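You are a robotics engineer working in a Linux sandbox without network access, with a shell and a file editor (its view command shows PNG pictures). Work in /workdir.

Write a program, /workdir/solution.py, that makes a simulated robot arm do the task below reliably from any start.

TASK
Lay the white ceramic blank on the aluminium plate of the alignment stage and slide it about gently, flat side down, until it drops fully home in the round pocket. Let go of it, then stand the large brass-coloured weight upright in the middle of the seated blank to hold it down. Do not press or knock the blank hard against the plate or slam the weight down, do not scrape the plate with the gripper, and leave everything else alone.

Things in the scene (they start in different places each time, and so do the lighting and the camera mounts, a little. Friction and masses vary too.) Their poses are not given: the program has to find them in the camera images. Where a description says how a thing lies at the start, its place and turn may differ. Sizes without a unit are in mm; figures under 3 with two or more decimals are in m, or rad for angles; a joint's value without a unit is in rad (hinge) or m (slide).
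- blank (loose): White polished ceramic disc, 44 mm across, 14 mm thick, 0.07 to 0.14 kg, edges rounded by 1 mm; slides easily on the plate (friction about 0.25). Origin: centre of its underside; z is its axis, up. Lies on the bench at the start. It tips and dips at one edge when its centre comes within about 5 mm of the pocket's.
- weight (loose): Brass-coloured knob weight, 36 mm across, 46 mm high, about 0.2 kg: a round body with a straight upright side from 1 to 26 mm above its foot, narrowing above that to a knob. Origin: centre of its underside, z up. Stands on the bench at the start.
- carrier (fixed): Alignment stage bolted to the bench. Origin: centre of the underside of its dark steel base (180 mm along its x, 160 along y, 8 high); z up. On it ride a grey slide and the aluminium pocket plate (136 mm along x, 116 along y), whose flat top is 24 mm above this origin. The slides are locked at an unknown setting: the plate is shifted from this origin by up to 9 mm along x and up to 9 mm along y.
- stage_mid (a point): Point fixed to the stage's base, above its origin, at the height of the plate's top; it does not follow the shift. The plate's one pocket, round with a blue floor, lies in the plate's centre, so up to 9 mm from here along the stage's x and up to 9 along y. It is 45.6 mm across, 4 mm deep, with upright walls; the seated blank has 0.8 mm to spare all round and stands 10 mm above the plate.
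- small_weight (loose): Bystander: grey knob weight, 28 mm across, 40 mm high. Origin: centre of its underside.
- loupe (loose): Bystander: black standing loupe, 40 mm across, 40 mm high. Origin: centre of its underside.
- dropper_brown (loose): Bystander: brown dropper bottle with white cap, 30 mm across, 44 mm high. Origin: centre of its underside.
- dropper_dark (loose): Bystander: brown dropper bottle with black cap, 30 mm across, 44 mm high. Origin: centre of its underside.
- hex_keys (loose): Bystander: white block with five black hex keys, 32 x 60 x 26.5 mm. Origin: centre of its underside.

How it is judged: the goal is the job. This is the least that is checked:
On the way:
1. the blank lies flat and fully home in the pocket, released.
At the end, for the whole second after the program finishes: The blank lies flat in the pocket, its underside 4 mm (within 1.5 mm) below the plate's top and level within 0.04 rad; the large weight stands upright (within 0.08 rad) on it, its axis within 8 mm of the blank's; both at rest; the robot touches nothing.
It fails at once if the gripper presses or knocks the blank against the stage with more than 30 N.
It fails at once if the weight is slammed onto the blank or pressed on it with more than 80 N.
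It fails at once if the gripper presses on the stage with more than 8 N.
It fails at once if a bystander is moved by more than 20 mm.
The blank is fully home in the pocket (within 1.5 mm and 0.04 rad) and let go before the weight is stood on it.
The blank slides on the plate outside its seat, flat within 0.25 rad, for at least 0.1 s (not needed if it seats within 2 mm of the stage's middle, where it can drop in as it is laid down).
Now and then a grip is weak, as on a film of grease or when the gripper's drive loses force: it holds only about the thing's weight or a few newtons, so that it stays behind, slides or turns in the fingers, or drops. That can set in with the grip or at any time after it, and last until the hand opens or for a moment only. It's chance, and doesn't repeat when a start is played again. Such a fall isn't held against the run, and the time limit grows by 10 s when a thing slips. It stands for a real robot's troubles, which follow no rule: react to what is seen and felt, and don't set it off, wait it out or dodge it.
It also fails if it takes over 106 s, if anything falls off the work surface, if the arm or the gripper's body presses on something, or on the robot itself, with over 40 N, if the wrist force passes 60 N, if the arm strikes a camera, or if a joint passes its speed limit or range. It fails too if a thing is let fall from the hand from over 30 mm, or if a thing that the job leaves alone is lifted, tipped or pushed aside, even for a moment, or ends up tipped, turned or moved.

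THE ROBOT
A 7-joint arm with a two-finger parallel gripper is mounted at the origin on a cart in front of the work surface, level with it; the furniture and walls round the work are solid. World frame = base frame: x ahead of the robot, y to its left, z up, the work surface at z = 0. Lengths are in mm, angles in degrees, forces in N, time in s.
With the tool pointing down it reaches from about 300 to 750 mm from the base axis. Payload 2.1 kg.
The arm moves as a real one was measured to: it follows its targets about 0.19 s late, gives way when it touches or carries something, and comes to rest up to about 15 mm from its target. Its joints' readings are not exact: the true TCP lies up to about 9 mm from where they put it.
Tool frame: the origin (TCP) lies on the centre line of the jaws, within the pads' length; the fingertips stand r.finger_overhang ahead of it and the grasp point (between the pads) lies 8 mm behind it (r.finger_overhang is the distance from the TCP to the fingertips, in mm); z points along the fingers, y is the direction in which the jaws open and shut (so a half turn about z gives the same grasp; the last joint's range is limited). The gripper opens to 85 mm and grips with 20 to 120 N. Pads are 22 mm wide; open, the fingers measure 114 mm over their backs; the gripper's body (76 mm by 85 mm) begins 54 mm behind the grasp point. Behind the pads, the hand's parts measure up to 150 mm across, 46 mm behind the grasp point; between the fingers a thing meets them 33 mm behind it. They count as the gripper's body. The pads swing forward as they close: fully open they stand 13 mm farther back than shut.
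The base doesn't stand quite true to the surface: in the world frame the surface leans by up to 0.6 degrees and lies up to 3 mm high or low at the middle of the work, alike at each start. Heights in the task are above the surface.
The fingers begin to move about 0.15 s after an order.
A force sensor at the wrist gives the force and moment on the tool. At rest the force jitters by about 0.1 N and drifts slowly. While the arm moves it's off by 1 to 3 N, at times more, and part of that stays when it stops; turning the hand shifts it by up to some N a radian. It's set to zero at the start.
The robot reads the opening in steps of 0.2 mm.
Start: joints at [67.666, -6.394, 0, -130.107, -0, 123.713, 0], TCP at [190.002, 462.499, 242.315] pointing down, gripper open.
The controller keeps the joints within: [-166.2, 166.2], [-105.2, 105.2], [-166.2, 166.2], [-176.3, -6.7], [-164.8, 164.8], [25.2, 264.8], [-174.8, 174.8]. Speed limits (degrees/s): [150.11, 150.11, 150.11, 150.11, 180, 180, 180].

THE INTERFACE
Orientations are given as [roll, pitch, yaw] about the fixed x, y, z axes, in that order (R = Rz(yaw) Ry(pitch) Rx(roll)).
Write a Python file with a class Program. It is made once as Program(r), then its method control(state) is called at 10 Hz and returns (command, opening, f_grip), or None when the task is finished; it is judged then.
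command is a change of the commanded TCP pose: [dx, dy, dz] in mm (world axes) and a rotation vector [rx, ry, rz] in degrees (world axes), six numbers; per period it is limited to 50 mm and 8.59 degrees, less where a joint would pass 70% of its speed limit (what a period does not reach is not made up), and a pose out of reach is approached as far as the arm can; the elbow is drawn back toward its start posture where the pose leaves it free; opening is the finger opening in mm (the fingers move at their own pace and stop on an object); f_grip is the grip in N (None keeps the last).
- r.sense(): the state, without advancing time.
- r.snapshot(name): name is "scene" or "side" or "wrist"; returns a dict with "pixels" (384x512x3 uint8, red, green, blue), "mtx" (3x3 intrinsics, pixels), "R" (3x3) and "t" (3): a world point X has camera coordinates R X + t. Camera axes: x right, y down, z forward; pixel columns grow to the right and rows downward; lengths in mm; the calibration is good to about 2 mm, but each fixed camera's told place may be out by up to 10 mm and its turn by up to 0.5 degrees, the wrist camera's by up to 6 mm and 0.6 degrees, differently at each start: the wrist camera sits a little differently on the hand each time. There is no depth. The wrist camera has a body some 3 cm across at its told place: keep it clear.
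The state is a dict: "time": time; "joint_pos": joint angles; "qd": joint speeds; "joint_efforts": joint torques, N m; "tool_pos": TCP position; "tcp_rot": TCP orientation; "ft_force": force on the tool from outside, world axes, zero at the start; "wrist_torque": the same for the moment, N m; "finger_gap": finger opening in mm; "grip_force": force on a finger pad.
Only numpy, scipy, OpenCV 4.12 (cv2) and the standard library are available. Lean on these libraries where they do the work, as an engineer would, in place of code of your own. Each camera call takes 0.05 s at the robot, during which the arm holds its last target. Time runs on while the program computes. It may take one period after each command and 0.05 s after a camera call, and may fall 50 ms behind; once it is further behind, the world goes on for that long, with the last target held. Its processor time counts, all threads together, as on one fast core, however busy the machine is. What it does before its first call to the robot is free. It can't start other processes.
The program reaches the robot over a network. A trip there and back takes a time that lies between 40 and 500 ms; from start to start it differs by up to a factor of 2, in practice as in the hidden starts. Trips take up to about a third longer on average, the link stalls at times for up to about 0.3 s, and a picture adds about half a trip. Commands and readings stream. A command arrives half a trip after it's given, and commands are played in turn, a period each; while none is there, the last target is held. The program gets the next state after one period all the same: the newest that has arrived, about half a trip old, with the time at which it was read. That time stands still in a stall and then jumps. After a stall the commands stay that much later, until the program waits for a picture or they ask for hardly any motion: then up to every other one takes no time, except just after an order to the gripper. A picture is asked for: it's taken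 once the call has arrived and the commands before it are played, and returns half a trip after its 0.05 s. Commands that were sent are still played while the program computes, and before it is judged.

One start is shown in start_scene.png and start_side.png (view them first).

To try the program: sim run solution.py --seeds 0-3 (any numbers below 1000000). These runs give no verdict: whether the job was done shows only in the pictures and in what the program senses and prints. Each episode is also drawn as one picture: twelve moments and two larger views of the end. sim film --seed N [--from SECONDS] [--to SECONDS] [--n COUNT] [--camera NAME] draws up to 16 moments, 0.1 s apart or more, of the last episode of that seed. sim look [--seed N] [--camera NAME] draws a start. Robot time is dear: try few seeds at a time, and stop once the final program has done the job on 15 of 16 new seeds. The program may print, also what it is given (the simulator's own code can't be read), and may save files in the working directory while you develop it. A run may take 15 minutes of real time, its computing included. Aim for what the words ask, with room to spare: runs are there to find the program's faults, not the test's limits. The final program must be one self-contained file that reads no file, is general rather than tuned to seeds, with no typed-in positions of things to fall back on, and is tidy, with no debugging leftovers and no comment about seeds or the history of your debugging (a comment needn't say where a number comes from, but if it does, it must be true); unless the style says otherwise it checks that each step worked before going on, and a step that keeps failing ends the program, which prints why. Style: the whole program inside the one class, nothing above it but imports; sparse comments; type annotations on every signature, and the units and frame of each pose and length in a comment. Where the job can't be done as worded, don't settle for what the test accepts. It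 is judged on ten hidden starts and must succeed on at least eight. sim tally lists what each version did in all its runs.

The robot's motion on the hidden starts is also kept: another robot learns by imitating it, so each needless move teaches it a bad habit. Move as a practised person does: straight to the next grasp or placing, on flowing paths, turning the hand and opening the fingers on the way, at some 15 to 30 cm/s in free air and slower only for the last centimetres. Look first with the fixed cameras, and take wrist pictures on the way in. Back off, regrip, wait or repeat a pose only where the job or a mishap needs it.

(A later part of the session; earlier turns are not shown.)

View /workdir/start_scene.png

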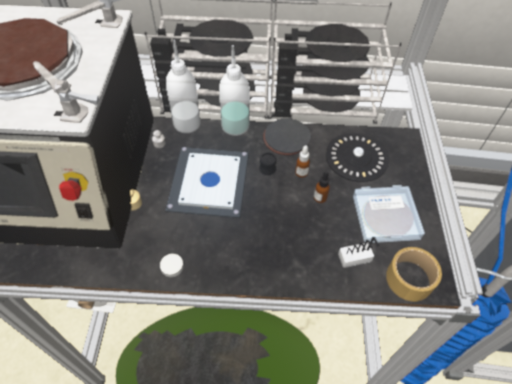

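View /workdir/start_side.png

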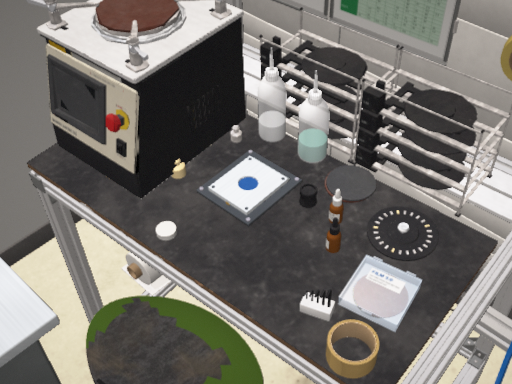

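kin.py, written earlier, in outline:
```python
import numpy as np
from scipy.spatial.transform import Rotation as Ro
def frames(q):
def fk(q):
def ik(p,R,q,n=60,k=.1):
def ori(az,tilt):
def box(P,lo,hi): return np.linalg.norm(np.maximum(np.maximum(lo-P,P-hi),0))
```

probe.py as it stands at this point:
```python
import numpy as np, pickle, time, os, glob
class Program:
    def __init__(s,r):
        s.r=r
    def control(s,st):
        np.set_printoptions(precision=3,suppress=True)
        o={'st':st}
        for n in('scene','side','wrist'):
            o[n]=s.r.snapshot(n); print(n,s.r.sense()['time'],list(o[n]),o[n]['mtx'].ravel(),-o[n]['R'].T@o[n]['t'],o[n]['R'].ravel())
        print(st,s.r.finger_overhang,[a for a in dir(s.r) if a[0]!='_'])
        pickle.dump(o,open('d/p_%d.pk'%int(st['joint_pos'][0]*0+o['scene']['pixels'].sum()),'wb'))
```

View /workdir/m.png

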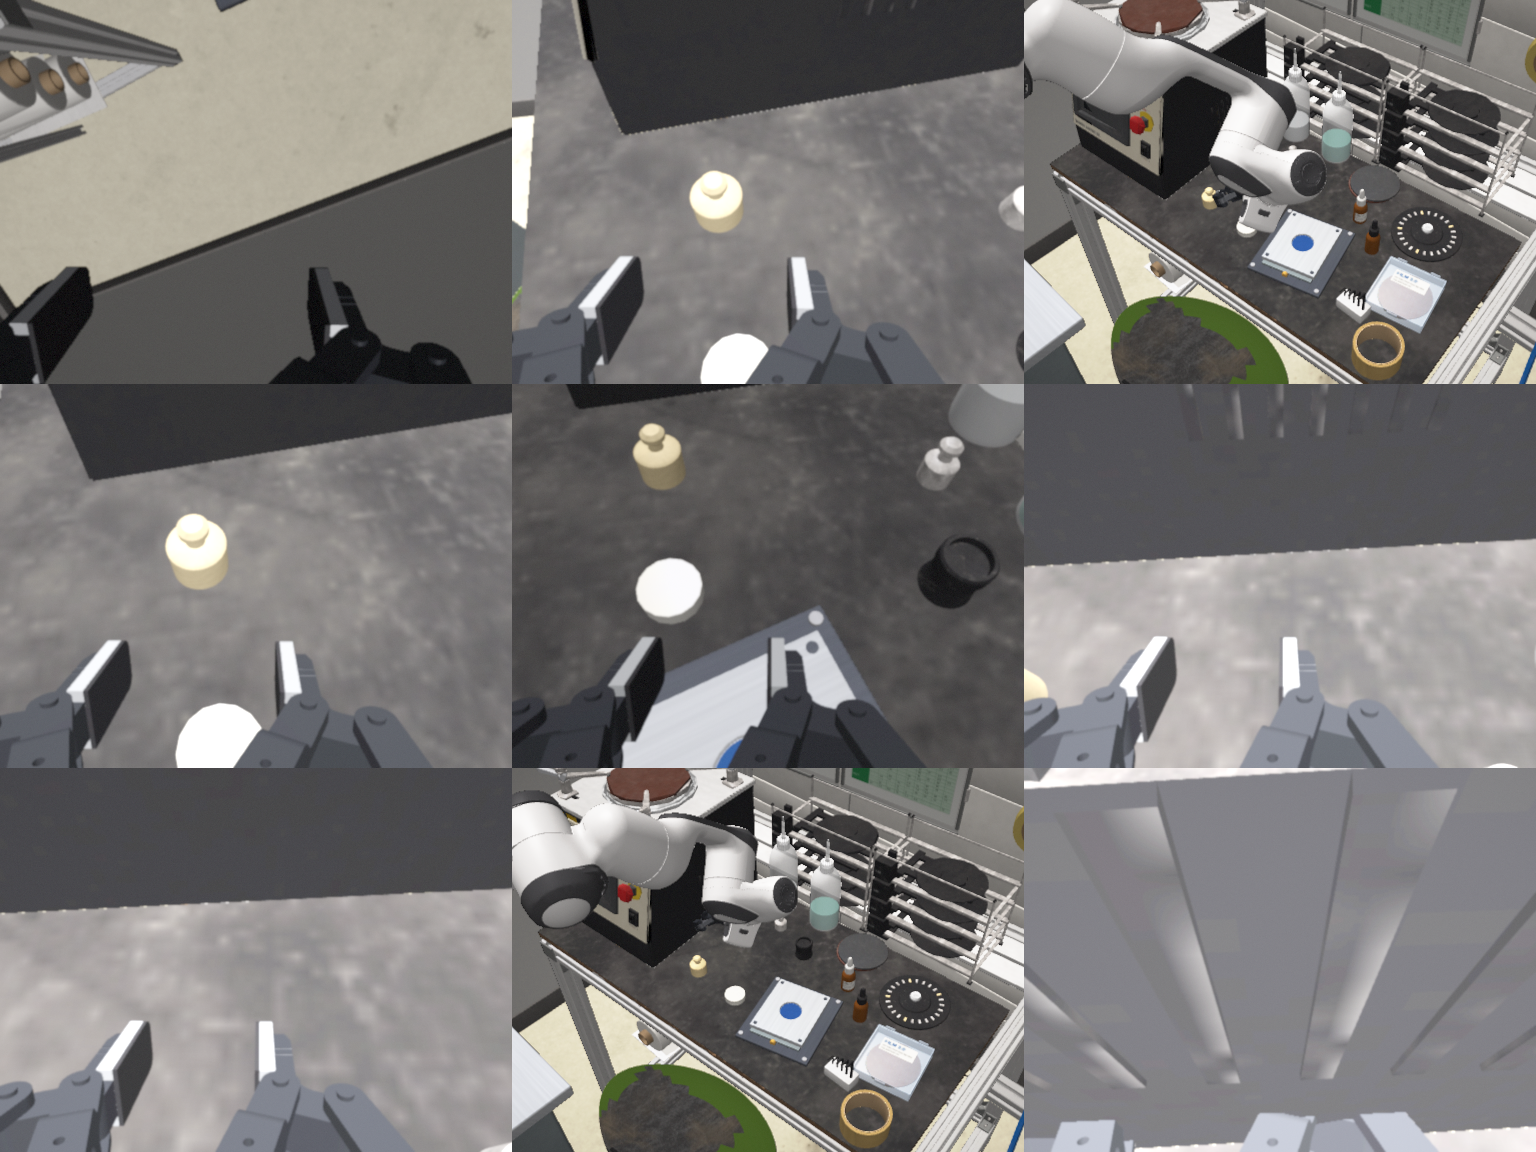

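```bash
cd /workdir; cp d/e1.pk d/e2.pk; cat > fit.py <<'E'
import pickle
from kin import *
from scipy.optimize import least_squares
L_,P=pickle.load(open('d/e2.pk','rb'))
def jac(q):
    x,Rr,F=fk(q); return x,Rr,np.array([np.r_[np.cross(f[:3,2],x-f[:3,3])/1000,f[:3,2]] for f in F]).T
def step(q,p,R,k,w):
    for i in range(3):
        x,Rr,J=jac(q);e=np.r_[(p-x)/1000,Ro.from_matrix(R@Rr.T).as_rotvec()];Jp=np.linalg.pinv(J)
        q=q+Jp@e+(i==0)*k*(np.eye(7)-Jp@J)@(w*(Q0-q))
    return q
Qm=np.radians([s['joint_pos'] for s,_,_ in L_]);T=np.array([s['time'] for s,_,_ in L_])
def targets(k,w):
    q=Q0;o=[]
    for s,p,R in L_: q=step(q,p,Ro.from_rotvec(R).as_matrix(),k,w);o.append(q)
    return np.array(o)
if __name__=='__main__':
  for w in ([0,1,1,1,1,1,1],[0,1,1,1,1,1,0],[0,0,1,0,1,0,0],[1,1,1,1,1,1,1]):
    for k in(.03,.05,.1):
        Qt=targets(k,np.array(w));print(w,k,np.degrees(Qt[[20,40,50,60,80,120,200,270],2]),np.degrees(Qt[:-3]-Qm[3:])[:,2].std())
  print(np.degrees(Qm[[23,43,53,63,83,123,203,273],2]))
  print(np.degrees(Qm[::4][:20]))
E
python3 fit.py
```

```text
[0, 1, 1, 1, 1, 1, 1] 0.03 [-13.5 -34.2 -22.3 -15.2  -5.1   3.8  12.6  14.8] 3.0854306576434123
[0, 1, 1, 1, 1, 1, 1] 0.05 [-11.2 -26.4 -13.5  -6.    2.8   7.8  12.7  14.4] 3.022638162621524
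[0, 1, 1, 1, 1, 1, 1] 0.1 [ -6.7 -14.5  -1.7   3.8   8.1   8.9  12.6  14. ] 6.466788594516749
[0, 1, 1, 1, 1, 1, 0] 0.03 [-15.2 -38.1 -23.9 -15.4  -3.3   8.4  19.   22.3] 4.333638466737557
[0, 1, 1, 1, 1, 1, 0] 0.05 [-13.8 -31.3 -14.8  -5.2   6.4  14.3  19.5  22. ] 1.319866887829511
[0, 1, 1, 1, 1, 1, 0] 0.1 [-10.9 -19.5  -1.    7.6  14.6  16.5  19.5  21.7] 3.726416857375424
[0, 0, 1, 0, 1, 0, 0] 0.03 [-15.5 -39.2 -27.1 -20.   -8.9   3.8  19.1  25.8] 6.959848163127527
[0, 0, 1, 0, 1, 0, 0] 0.05 [-14.3 -32.7 -18.5 -10.    1.9  12.6  21.8  27. ] 3.859305269674607
[0, 0, 1, 0, 1, 0, 0] 0.1 [-11.7 -20.9  -4.6   3.9  13.3  18.1  22.6  27.3] 2.3387887407854784
[1, 1, 1, 1, 1, 1, 1] 0.03 [-16.6 -48.4 -37.5 -33.4 -28.3 -26.5 -11.1 -10.3] 10.22715202089112
[1, 1, 1, 1, 1, 1, 1] 0.05 [-16.1 -47.6 -35.1 -31.  -26.6 -26.2 -10.7 -10.8] 10.198604252893647
[1, 1, 1, 1, 1, 1, 1] 0.1 [-15.2 -46.8 -31.9 -28.9 -25.9 -26.3 -10.4 -11.2] 10.408011567918996
[-11.4 -29.1 -13.   -2.7   7.9  14.1  20.2  21.7]
[[  67.7   -6.3    0.  -130.1   -0.   123.7    0. ]
 [  67.6   -6.3   -0.1 -130.2   -0.   123.7    0.2]
 [  64.6  -10.5   -2.2 -135.5   -0.   123.7    5.9]
 [  55.8  -22.2   -6.  -146.5   -2.2  123.7   15.9]
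 [  44.2  -31.    -9.6 -153.5   -5.2  122.6   23.3]
 [  34.6  -34.1  -11.2 -155.7   -6.6  122.2   26.6]
 [  30.1  -34.1  -12.  -156.    -6.2  121.6   29.1]
 [  17.4  -32.8  -20.7 -155.7   -1.2  119.8   32.6]
 [   5.   -22.4  -30.7 -148.5    8.4  117.    37.2]
 [  -2.6  -10.5  -34.4 -140.3   17.8  113.6   40.6]
 [  -5.5   -5.   -32.7 -136.7   23.6  112.4   40.4]
 [ -10.5   10.2  -28.4 -126.1   36.   109.1   35.8]
 [ -19.6   25.8  -20.2 -112.    44.9  104.9   34.9]
 [ -25.3   29.8  -14.5 -107.6   45.5  104.3   35. ]
 [ -29.7   29.8   -9.9 -107.1   44.5  104.3   35.9]
 [ -34.2   29.8   -5.  -106.8   42.5  104.7   37.1]
 [ -36.6   31.    -2.1 -106.8   41.5  106.7   37.2]
 [ -39.1   34.     1.  -106.8   40.7  109.7   37.2]
 [ -41.2   34.3    3.3 -106.8   39.7  110.5   37.2]
 [ -43.    34.3    5.2 -106.8   38.7  110.9   37.2]]
```

```bash
cd /workdir; cat > fit2.py <<'E'
from fit import *
Qt=targets(.05,np.array([0,1,1,1,1,1,0]))
# command times: state time + trip
Tc=T+.14
for i in range(1,len(T)): Tc[i]=max(Tc[i],Tc[i-1]+.1-.003)
Tc=np.r_[Tc[1:]-.1,Tc[-1]]
tt=np.arange(0,T[-1],.005); idx=np.clip(np.searchsorted(Tc,tt)-1,0,None)
ok=(T>7)&~((T>22.7)&(T<25.3))
def sim(j,tau,m,d):
    q=Qm[0,j];v=0;o=[]
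    for u in Qt[idx,j].tolist():
        v2=m*v+.005*(u-q); v=(v2-max(-d*.005,min(d*.005,v2)))/(m+.005*tau); q+=v*.005;o.append(q)
    return np.interp(T,tt,o)
for j in range(7):
    r=least_squares(lambda p:np.degrees(sim(j,*p[:3])+p[3]-Qm[:,j])[ok],[.19,.01,.005,0],bounds=([0,0,0,-1],[1,1,1,1]),loss='soft_l1',f_scale=.05,x_scale=[.1,.01,.005,.005])
    print(j,'tau %.3f m %.4f d(deg) %.3f off %.2f  med %.3f'%(r.x[0],r.x[1],np.degrees(r.x[2]),np.degrees(r.x[3]),np.median(abs(r.fun))))
np.set_printoptions(precision=2)
for i in list(range(78,140,4))+list(range(186,280,8)): print('%.1f'%T[i],np.degrees(Qt[i-2]-Qm[i]),L_[i][0]['qd'])
E
python3 fit2.py
```

```text
0 tau 0.129 m 0.0568 d(deg) 0.048 off -0.11  med 0.502
1 tau 0.402 m 0.0536 d(deg) 1.050 off 0.47  med 0.066
2 tau 0.000 m 0.0001 d(deg) 0.579 off 0.25  med 0.098
3 tau 0.257 m 0.0622 d(deg) 3.040 off -0.93  med 0.389
4 tau 0.186 m 0.0373 d(deg) 0.616 off -0.82  med 0.131
5 tau 0.180 m 0.0475 d(deg) 2.395 off 1.79  med 0.453
6 tau 0.381 m 0.0811 d(deg) 0.666 off 0.33  med 0.154
9.3 [ 1.7   0.36 -1.88  0.62  0.95 -0.29  0.1 ] [-0.51  0.02  0.35  0.01 -0.12 -0.03  0.17]
9.8 [ 1.14  0.77 -1.23  1.26  0.6  -0.35  0.44] [-2.5   0.35  3.48  0.05 -1.55  1.26  1.55]
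10.1 [ 0.74  1.17 -0.67  1.88  0.26 -0.37  0.8 ] [-2.12  0.77  2.97  0.84 -1.61  0.89  1.64]
10.6 [ 0.51  0.9  -0.63  1.41  0.24 -0.3   0.54] [-1.95  1.05  2.57  1.21 -1.55  0.68  1.36]
11.0 [ 0.19  0.35 -0.51  0.5   0.22 -0.06  0.24] [-2.29  0.14  1.96  0.01 -1.25  0.19  0.38]
11.4 [ 0.07 -0.06 -0.36 -0.28  0.23  0.29  0.15] [-2.04  0.15  1.39 -0.03 -1.03  0.12  0.13]
11.8 [ 0.02 -0.23 -0.19 -0.51  0.18  0.48  0.22] [-1.86  0.1   1.5  -1.03 -0.86  0.4  -0.03]
12.2 [ 0.12 -0.41  0.03 -0.78  0.25  0.76  0.44] [-1.03 -0.13  1.27 -0.29 -0.23  0.92  0.23]
12.6 [ 0.01 -0.68  0.15 -1.06  0.21  0.85  0.5 ] [-0.54  0.09  1.39 -1.09 -0.07  1.28  0.25]
12.9 [-0.12 -0.87  0.2  -1.15  0.14  0.81  0.55] [-0.25  0.17  1.1  -1.05 -0.18  1.04  0.21]
13.4 [-0.39 -0.67  0.13 -0.6  -0.19  0.42  0.6 ] [-0.84  0.16  0.35 -0.13  0.04  0.1   0.17]
13.8 [-0.52 -0.3   0.21 -0.01 -0.4   0.12  0.7 ] [-1.01 -0.11  0.11 -0.08 -0.69  0.25  0.07]
14.2 [-0.59  0.07  0.31  0.6  -0.53 -0.18  0.82] [-0.73  0.11  0.1   0.05 -0.68  0.02 -0.12]
14.6 [-0.61  0.34  0.42  1.16 -0.64 -0.48  1.04] [-0.51 -0.26  0.55 -0.14 -0.32  0.08 -0.02]
15.0 [-1.55  4.98 -0.78 11.16 -2.93 -7.01  2.71] [-2.65  1.98 -0.   10.8  -5.55 -0.46  4.02]
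15.4 [-0.76  7.36 -0.86 14.14 -2.48 -8.49  2.85] [ -4.73  15.88  -2.62  35.7   -8.18 -20.91   6.14]
20.8 [ 0.79  1.24 -0.78  1.6   1.44  0.29 -1.01] [ 0.26  1.21 -0.47  0.61 -0.03  0.47 -0.39]
21.6 [ 0.76  1.3  -0.73  1.65  1.36  0.29 -0.99] [ 0.45  1.41 -0.5   0.83 -0.08  0.56 -0.58]
22.4 [ 0.74  1.37 -0.69  1.72  1.23  0.3  -0.97] [ 0.14  1.51 -0.18  0.69  0.05  0.54 -0.4 ]
23.2 [ 0.8   1.95 -0.7   2.04  1.05  0.5  -0.94] [-0.25  0.1  -0.17 -0.08  0.12 -0.01 -0.23]
24.0 [ 0.85  2.54 -0.71  2.37  0.93  0.71 -1.03] [-0.07  0.12  0.03  0.17 -0.13 -0.01  0.11]
25.1 [ 1.21 -2.29  0.57 -3.45  2.21  2.75 -0.03] [ 3.86  0.18  0.54 -1.32  3.84  4.09 -0.16]
25.9 [-0.21 -1.74  0.15 -2.43  1.49  1.38 -0.04] [-0.04 -0.15 -0.01 -0.62  0.69  0.55  0.01]
26.7 [ 0.04 -1.86  0.33 -2.64  1.56  1.74  0.  ] [ 0.49 -0.85  0.2  -1.14  0.54  0.8   0.12]
27.5 [ 0.15 -1.93  0.36 -2.75  1.63  1.86  0.05] [ 1.04 -0.99  0.25 -2.21  0.99  1.6  -0.09]
28.3 [ 0.17 -1.89  0.37 -2.65  1.62  1.84  0.12] [ 1.   -1.    0.34 -1.82  1.06  1.5   0.05]
29.1 [ 0.2  -1.86  0.39 -2.58  1.63  1.84  0.19] [ 0.86 -0.92  0.41 -1.9   1.18  1.45  0.24]
29.9 [ 0.21 -1.81  0.4  -2.47  1.61  1.8   0.28] [ 1.01 -0.87  0.24 -1.63  1.09  1.67  0.04]
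```

```bash
cd /workdir; cat > fit3.py <<'E'
from fit import *
Qt=targets(.05,np.array([0,1,1,1,1,1,0]))
V=np.radians([s['qd'] for s,_,_ in L_])
Kq=np.diag([40,30,50,25,35,25,10.]);Dq=np.diag([4,6,5,5,3,2,1.])
np.set_printoptions(precision=2)
def jf(q):
    F=frames(q);x=F[6][:3,3]+107*F[6][:3,2]; return np.array([np.r_[np.cross(f[:3,2],x-f[:3,3])/1000,f[:3,2]] for f in F]).T
for kx in (400,750):
  print(kx)
  for i in list(range(82,140,5))+list(range(186,222,12))+list(range(236,280,10)):
    J=jf(Qm[i]);K=J.T@np.diag([kx]*3+[15]*3)@J+Kq;D=J.T@np.diag([37]*3+[2]*3)@J+Dq
    v=(Qm[i+1]-Qm[i-1])/(T[i+1]-T[i-1])
    print('%.1f'%T[i],K@(Qt[i-2]-Qm[i])-D@v,np.degrees(v),L_[i][0]['joint_efforts'])
E
python3 fit3.py
```

```text
400
9.8 [ 0.57  0.38 -1.75  1.14  0.58  0.13  0.2 ] [-2.32  0.33  3.31 -0.   -1.56  1.2   1.57] [ -0.94 -44.25   4.26  20.37   0.25   1.03   0.39]
10.3 [ 0.42  0.42 -1.06  1.68  0.43  0.22  0.24] [-1.99  0.95  2.96  1.24 -1.61  0.64  1.78] [ -0.88 -44.1    4.86  20.56   0.3    1.01   0.31]
10.8 [-0.43  0.29 -1.47  0.83  0.29  0.22  0.19] [-2.07  0.45  2.25  0.18 -1.33  0.48  0.74] [ -0.95 -44.34   5.23  20.56   0.18   1.01   0.32]
11.3 [-0.45  0.35 -1.23 -0.23  0.22  0.22  0.19] [-2.12  0.14  1.61 -0.   -1.09  0.    0.01] [ -0.92 -44.2    5.56  19.43   0.29   1.     0.36]
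11.8 [-0.3   0.05 -0.77 -0.34  0.16  0.28  0.18] [-1.82  0.    1.38 -1.01 -0.76  0.49  0.  ] [ -0.99 -44.32   5.84  19.05   0.25   0.94   0.34]
12.2 [ 0.24 -0.09  0.   -0.72  0.2   0.28  0.24] [-0.73 -0.    1.51 -0.8  -0.16  1.01  0.26] [ -0.84 -44.4    6.14  18.9    0.24   1.03   0.29]
12.8 [-0.03 -0.69  0.01 -0.63  0.16  0.32  0.25] [-0.45  0.    1.32 -1.   -0.    1.13  0.27] [ -0.9  -44.77   6.28  18.86   0.23   1.     0.33]
13.3 [-0.94 -1.09 -0.61 -0.04 -0.04  0.37  0.26] [-0.39  0.    0.66 -0.33 -0.    0.4   0.15] [ -1.07 -44.97   6.36  18.87   0.21   0.99   0.42]
13.8 [-1.16 -0.98 -0.58  0.67 -0.18  0.32  0.26] [-0.99 -0.    0.17  0.   -0.73  0.   -0.  ] [ -0.96 -44.91   6.47  19.36   0.12   0.97   0.38]
14.2 [-1.08 -0.91 -0.25  1.26 -0.19  0.24  0.27] [-0.83  0.    0.15  0.   -0.72 -0.    0.  ] [ -0.94 -44.79   6.39  20.13   0.23   0.86   0.31]
14.8 [-4.35 -2.29 -3.05  6.89 -0.84  0.13  0.43] [-0.5   0.    0.13  1.49 -1.36  0.    0.8 ] [ -1.22 -44.69   6.33  20.63   0.19   0.76   0.41]
15.3 [-5.65 -0.66 -4.93 10.47 -0.96 -1.27  0.52] [ -5.29  13.46  -2.12  32.9   -8.59 -19.67   6.2 ] [ -1.3  -45.18   4.75  21.61   0.45  -0.36   0.36]
20.8 [ 0.39  1.04 -0.7   1.03  1.13  0.53 -0.29] [ 0.35  1.27 -0.35  0.62  0.    0.53 -0.49] [  0.73 -50.41   9.69  20.83   2.16   1.01  -0.22]
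22.0 [ 0.37  1.09 -0.66  1.03  1.01  0.53 -0.29] [ 0.27  1.45 -0.24  0.73  0.    0.56 -0.49] [  0.73 -50.73   9.64  20.66   2.06   0.9   -0.27]
23.2 [ 0.43  3.12 -1.18  0.39  0.74  0.64 -0.25] [-0.    0.04 -0.01  0.01 -0.    0.   -0.2 ] [  0.78 -48.93   9.15  19.9    1.78   1.07  -0.26]
26.1 [ 0.94 -2.25  1.58 -0.61  1.23  0.53  0.09] [ 0.1  -0.85  0.01 -2.06  0.98  1.08  0.  ] [  0.86 -53.41  11.55  18.99   2.     1.01   0.1 ]
27.1 [ 1.64 -2.13  2.14 -0.96  1.34  0.53  0.11] [ 1.   -0.91  0.37 -2.08  0.95  1.75  0.  ] [  0.83 -52.84  11.56  18.9    2.03   1.     0.15]
28.1 [ 1.55 -2.09  2.1  -0.91  1.32  0.53  0.15] [ 0.94 -0.9   0.34 -1.97  0.98  1.66 -0.  ] [  0.71 -52.29  11.57  18.71   1.85   0.92   0.2 ]
29.1 [ 1.65 -2.06  2.19 -0.93  1.33  0.53  0.19] [ 0.98 -0.81  0.34 -1.8   1.    1.6  -0.  ] [  0.72 -51.8   11.58  18.5    1.77   1.01   0.26]
30.1 [ 1.58 -2.05  2.15 -0.86  1.31  0.53  0.23] [ 1.02 -0.73  0.34 -1.64  1.02  1.56  0.  ] [  0.67 -51.29  11.55  18.4    1.66   0.99   0.27]
750
9.8 [ 0.48  0.37 -1.83  1.69  0.62  0.35  0.2 ] [-2.32  0.33  3.31 -0.   -1.56  1.2   1.57] [ -0.94 -44.25   4.26  20.37   0.25   1.03   0.39]
10.3 [ 0.46  0.25 -1.    2.6   0.52  0.54  0.24] [-1.99  0.95  2.96  1.24 -1.61  0.64  1.78] [ -0.88 -44.1    4.86  20.56   0.3    1.01   0.31]
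10.8 [-1.    0.3  -2.03  1.23  0.28  0.44  0.19] [-2.07  0.45  2.25  0.18 -1.33  0.48  0.74] [ -0.95 -44.34   5.23  20.56   0.18   1.01   0.32]
11.3 [-1.04  0.61 -1.84 -0.36  0.15  0.29  0.19] [-2.12  0.14  1.61 -0.   -1.09  0.    0.01] [ -0.92 -44.2    5.56  19.43   0.29   1.     0.36]
11.8 [-0.65  0.3  -1.15 -0.63  0.11  0.26  0.18] [-1.82  0.    1.38 -1.01 -0.76  0.49  0.  ] [ -0.99 -44.32   5.84  19.05   0.25   0.94   0.34]
12.2 [ 0.62  0.11  0.34 -1.14  0.2   0.12  0.24] [-0.73 -0.    1.51 -0.8  -0.16  1.01  0.26] [ -0.84 -44.4    6.14  18.9    0.24   1.03   0.29]
12.8 [ 0.26 -0.81  0.3  -0.93  0.16  0.14  0.25] [-0.45  0.    1.32 -1.   -0.    1.13  0.27] [ -0.9  -44.77   6.28  18.86   0.23   1.     0.33]
13.3 [-1.4  -1.63 -0.96  0.13 -0.07  0.36  0.26] [-0.39  0.    0.66 -0.33 -0.    0.4   0.15] [ -1.07 -44.97   6.36  18.87   0.21   0.99   0.42]
13.8 [-1.97 -1.7  -1.25  1.26 -0.2   0.47  0.26] [-0.99 -0.    0.17  0.   -0.73  0.   -0.  ] [ -0.96 -44.91   6.47  19.36   0.12   0.97   0.38]
14.2 [-1.76 -1.75 -0.77  2.15 -0.18  0.47  0.27] [-0.83  0.    0.15  0.   -0.72 -0.    0.  ] [ -0.94 -44.79   6.39  20.13   0.23   0.86   0.31]
14.8 [-7.56 -5.5  -5.63 11.29 -0.76  1.45  0.43] [-0.5   0.    0.13  1.49 -1.36  0.    0.8 ] [ -1.22 -44.69   6.33  20.63   0.19   0.76   0.41]
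15.3 [-12.35  -5.62 -10.29  18.94  -0.84   1.7    0.52] [ -5.29  13.46  -2.12  32.9   -8.59 -19.67   6.2 ] [ -1.3  -45.18   4.75  21.61   0.45  -0.36   0.36]
20.8 [ 0.4   1.86 -0.94  1.02  1.11  0.76 -0.29] [ 0.35  1.27 -0.35  0.62  0.    0.53 -0.49] [  0.73 -50.41   9.69  20.83   2.16   1.01  -0.22]
22.0 [ 0.38  1.95 -0.92  0.99  0.99  0.76 -0.29] [ 0.27  1.45 -0.24  0.73  0.    0.56 -0.49] [  0.73 -50.73   9.64  20.66   2.06   0.9   -0.27]
23.2 [ 0.45  5.1  -1.77 -0.24  0.65  0.86 -0.25] [-0.    0.04 -0.01  0.01 -0.    0.   -0.2 ] [  0.78 -48.93   9.15  19.9    1.78   1.07  -0.26]
26.1 [ 2.14 -3.29  2.92 -0.59  1.36  0.22  0.09] [ 0.1  -0.85  0.01 -2.06  0.98  1.08  0.  ] [  0.86 -53.41  11.55  18.99   2.     1.01   0.1 ]
27.1 [ 3.67 -3.04  4.18 -1.19  1.51  0.1   0.11] [ 1.   -0.91  0.37 -2.08  0.95  1.75  0.  ] [  0.83 -52.84  11.56  18.9    2.03   1.     0.15]
28.1 [ 3.48 -3.01  4.09 -1.12  1.48  0.11  0.15] [ 0.94 -0.9   0.34 -1.97  0.98  1.66 -0.  ] [  0.71 -52.29  11.57  18.71   1.85   0.92   0.2 ]
29.1 [ 3.65 -2.98  4.27 -1.15  1.48  0.1   0.19] [ 0.98 -0.81  0.34 -1.8   1.    1.6  -0.  ] [  0.72 -51.8   11.58  18.5    1.77   1.01   0.26]
30.1 [ 3.53 -2.98  4.21 -1.06  1.45  0.1   0.23] [ 1.02 -0.73  0.34 -1.64  1.02  1.56  0.  ] [  0.67 -51.29  11.55  18.4    1.66   0.99   0.27]
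```

```bash
cd /workdir; python3 -c "
import cv2,numpy as np,pickle,glob
g=lambda x:(255*(x/255)**.6).astype('uint8')
I=[pickle.load(open(f,'rb'))['wrist']['pixels'] for f in sorted(glob.glob('d/p_*'))[:2]]
L,P=pickle.load(open('d/e2.pk','rb'))
I+=[P[3][1]['pixels'],P[6][1]['pixels']]
o=[cv2.resize(g(i[235:384,0:400,::-1]),None,fx=3.5,fy=3.5,interpolation=cv2.INTER_CUBIC) for i in I]
cv2.imwrite('m.png',np.vstack(o))
print(P[5][1]['pixels'][355,170:190,1],P[5][1]['pixels'][312:330,220,1]); print(P[6][1]['pixels'][170:182,158,1])
"
```

View /workdir/m.png

```text
[132 130 130 129 129 128 128 146 208 255 255 255 255 255 255 255 255 255
 255 255] [122 123 126 126 131 129 146 223 255 255 255 255 255 255 255 255 255 255]
[ 72  73  77 119 190 233 248 251 250 251 250 251]
```

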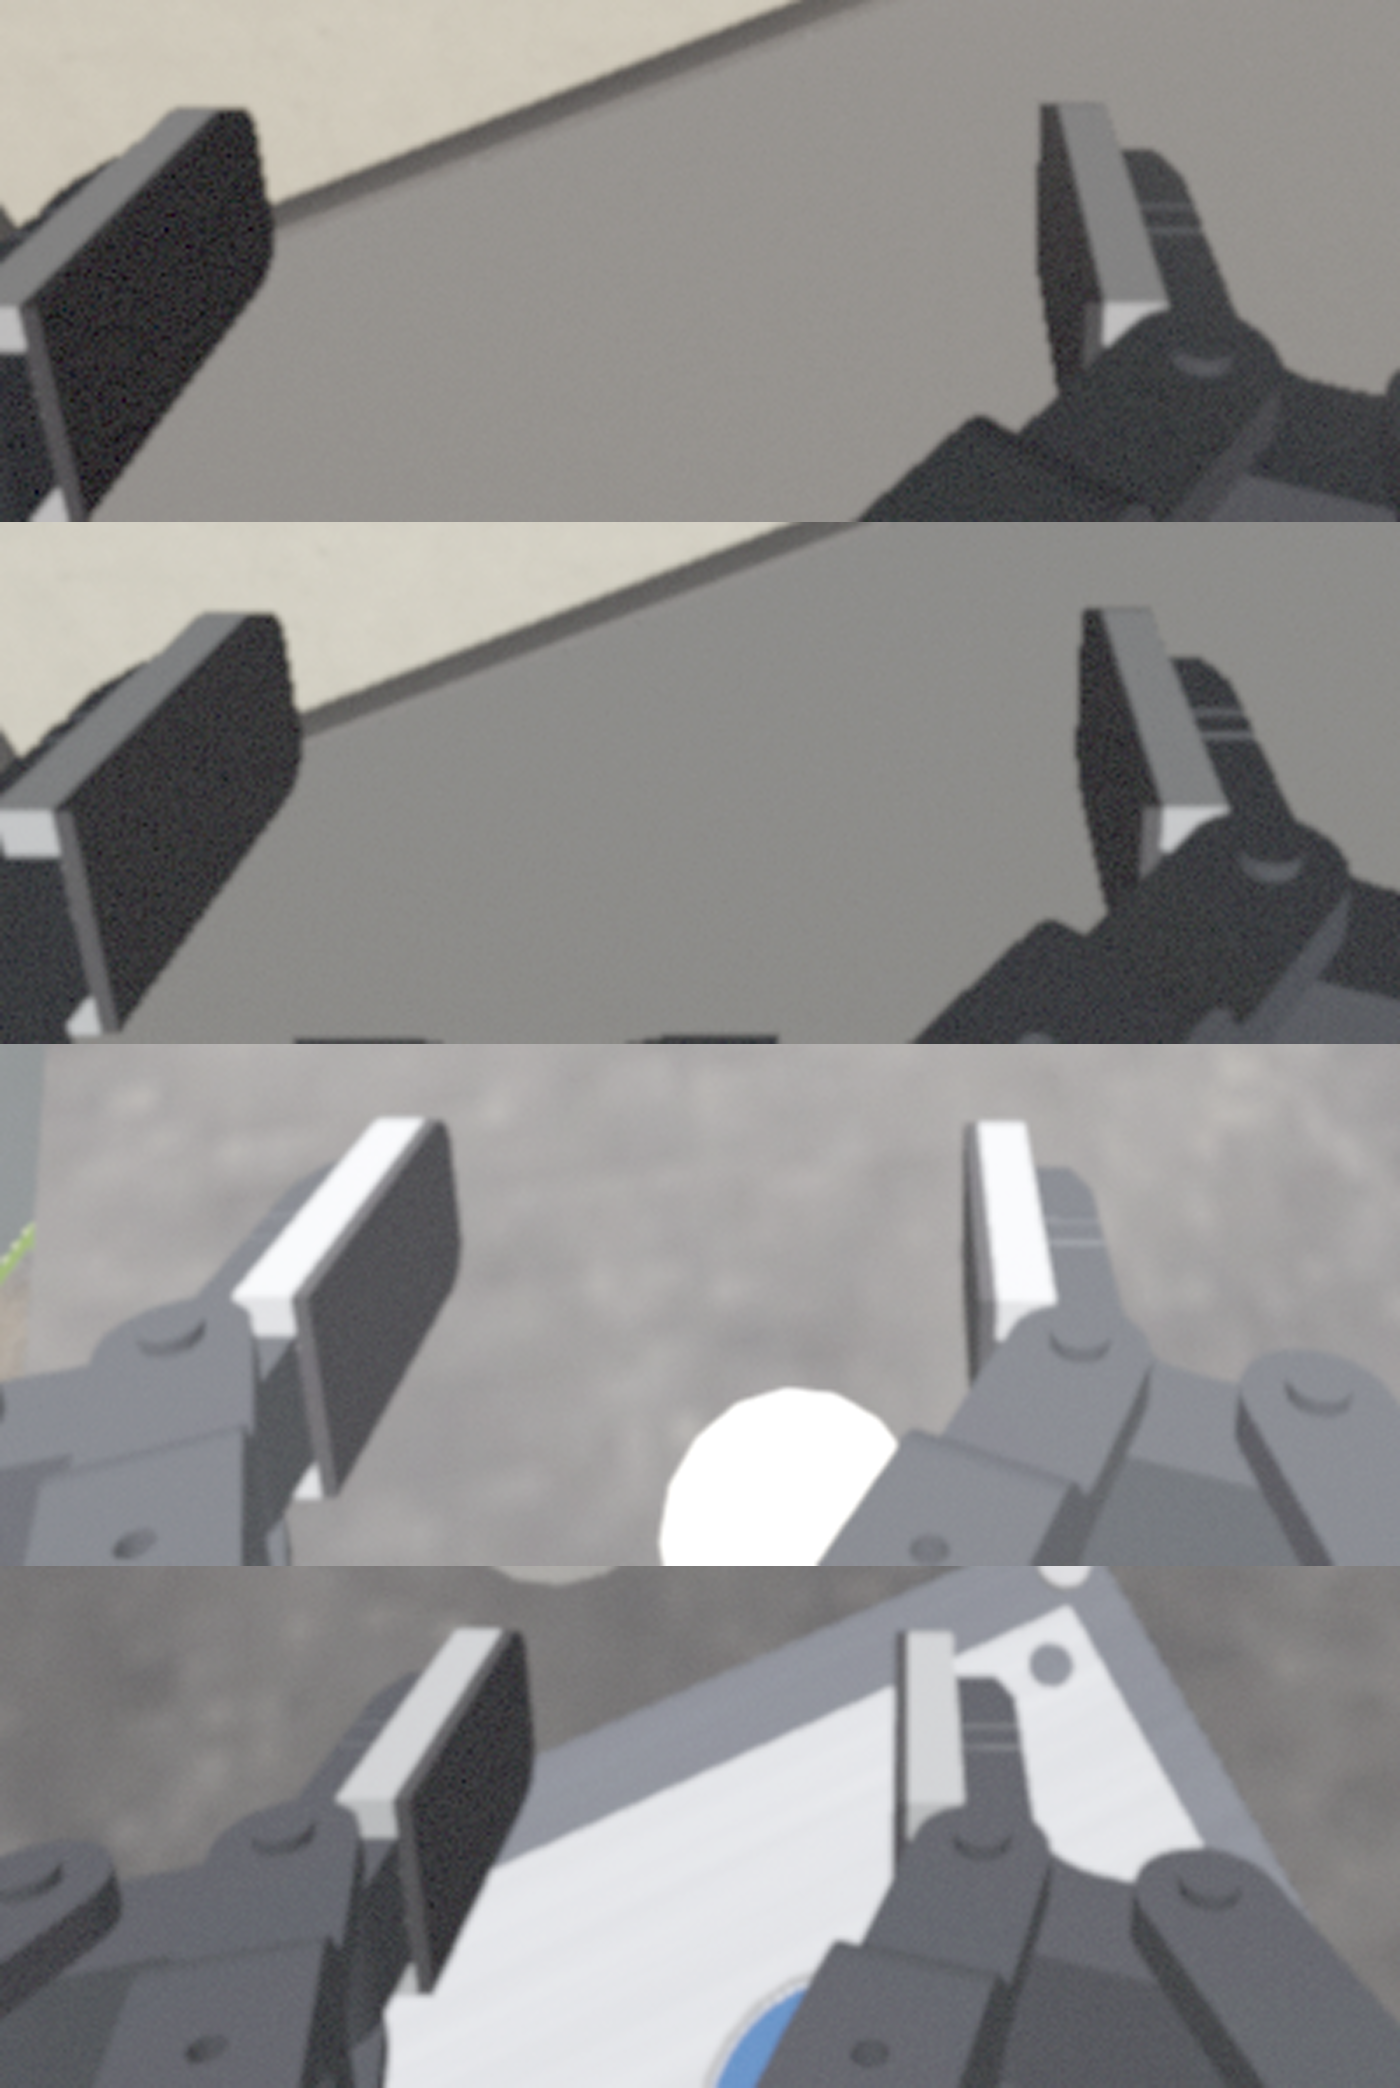

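```bash
cd /workdir; rm d/p_*; cat > probe.py <<'E'
import pickle
class Program:
    def __init__(s,r): s.r=r
    def control(s,st):
        o={'st':st}
        for n in('scene','side','wrist'): o[n]=s.r.snapshot(n)
        i=int(o['scene']['pixels'].sum()); print('ID',i)
        pickle.dump(o,open('d/p_%d.pk'%i,'wb'))
E
sim run probe.py --seeds 0-23 | awk '/^seed [0-9]+:/{s=$2; sub(":","",s)} /ID/{system("mv d/p_"$2".pk d/s"s".pk")}'; ls d
cat > pads.py <<'E'
import pickle,cv2,numpy as np
from scipy.spatial.transform import Rotation as Ro
# rectify the start picture on to each pad's plane with the told mount, and average
acc=[0,0];out=[]
for s in range(24):
    o=pickle.load(open(f'd/s{s}.pk','rb'));st=o['st'];w=o['wrist']
    T=np.eye(4);T[:3,:3]=Ro.from_euler('xyz',st['tcp_rot'],degrees=True).as_matrix();T[:3,3]=st['tool_pos']
    for k,y in enumerate((42.6,-42.6)):
        A=np.array([[.1,0,-25],[0,0,y],[0,-.1,15],[0,0,1]])
        im=cv2.warpPerspective(w['pixels'],w['mtx']@np.c_[w['R'],w['t']]@T@A,(500,600),flags=cv2.WARP_INVERSE_MAP|cv2.INTER_CUBIC)
        acc[k]=acc[k]+im/24
        if s<3: out.append(im)
out=[(255*(i/255)**.5).astype('uint8') for i in out+acc]
for i in out: cv2.rectangle(i,(140,170),(360,545),(0,0,255))
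cv2.imwrite('m.png',np.vstack([np.hstack(out[::2]),np.hstack(out[1::2])]))
E
python3 pads.py
```

View /workdir/m.png

```text
e1.pk
e2.pk
s0.pk
s1.pk
s10.pk
s11.pk
s12.pk
s13.pk
s14.pk
s15.pk
s16.pk
s17.pk
s18.pk
s19.pk
s2.pk
s20.pk
s21.pk
s22.pk
s23.pk
s3.pk
s4.pk
s5.pk
s6.pk
s7.pk
s8.pk
s9.pk
```

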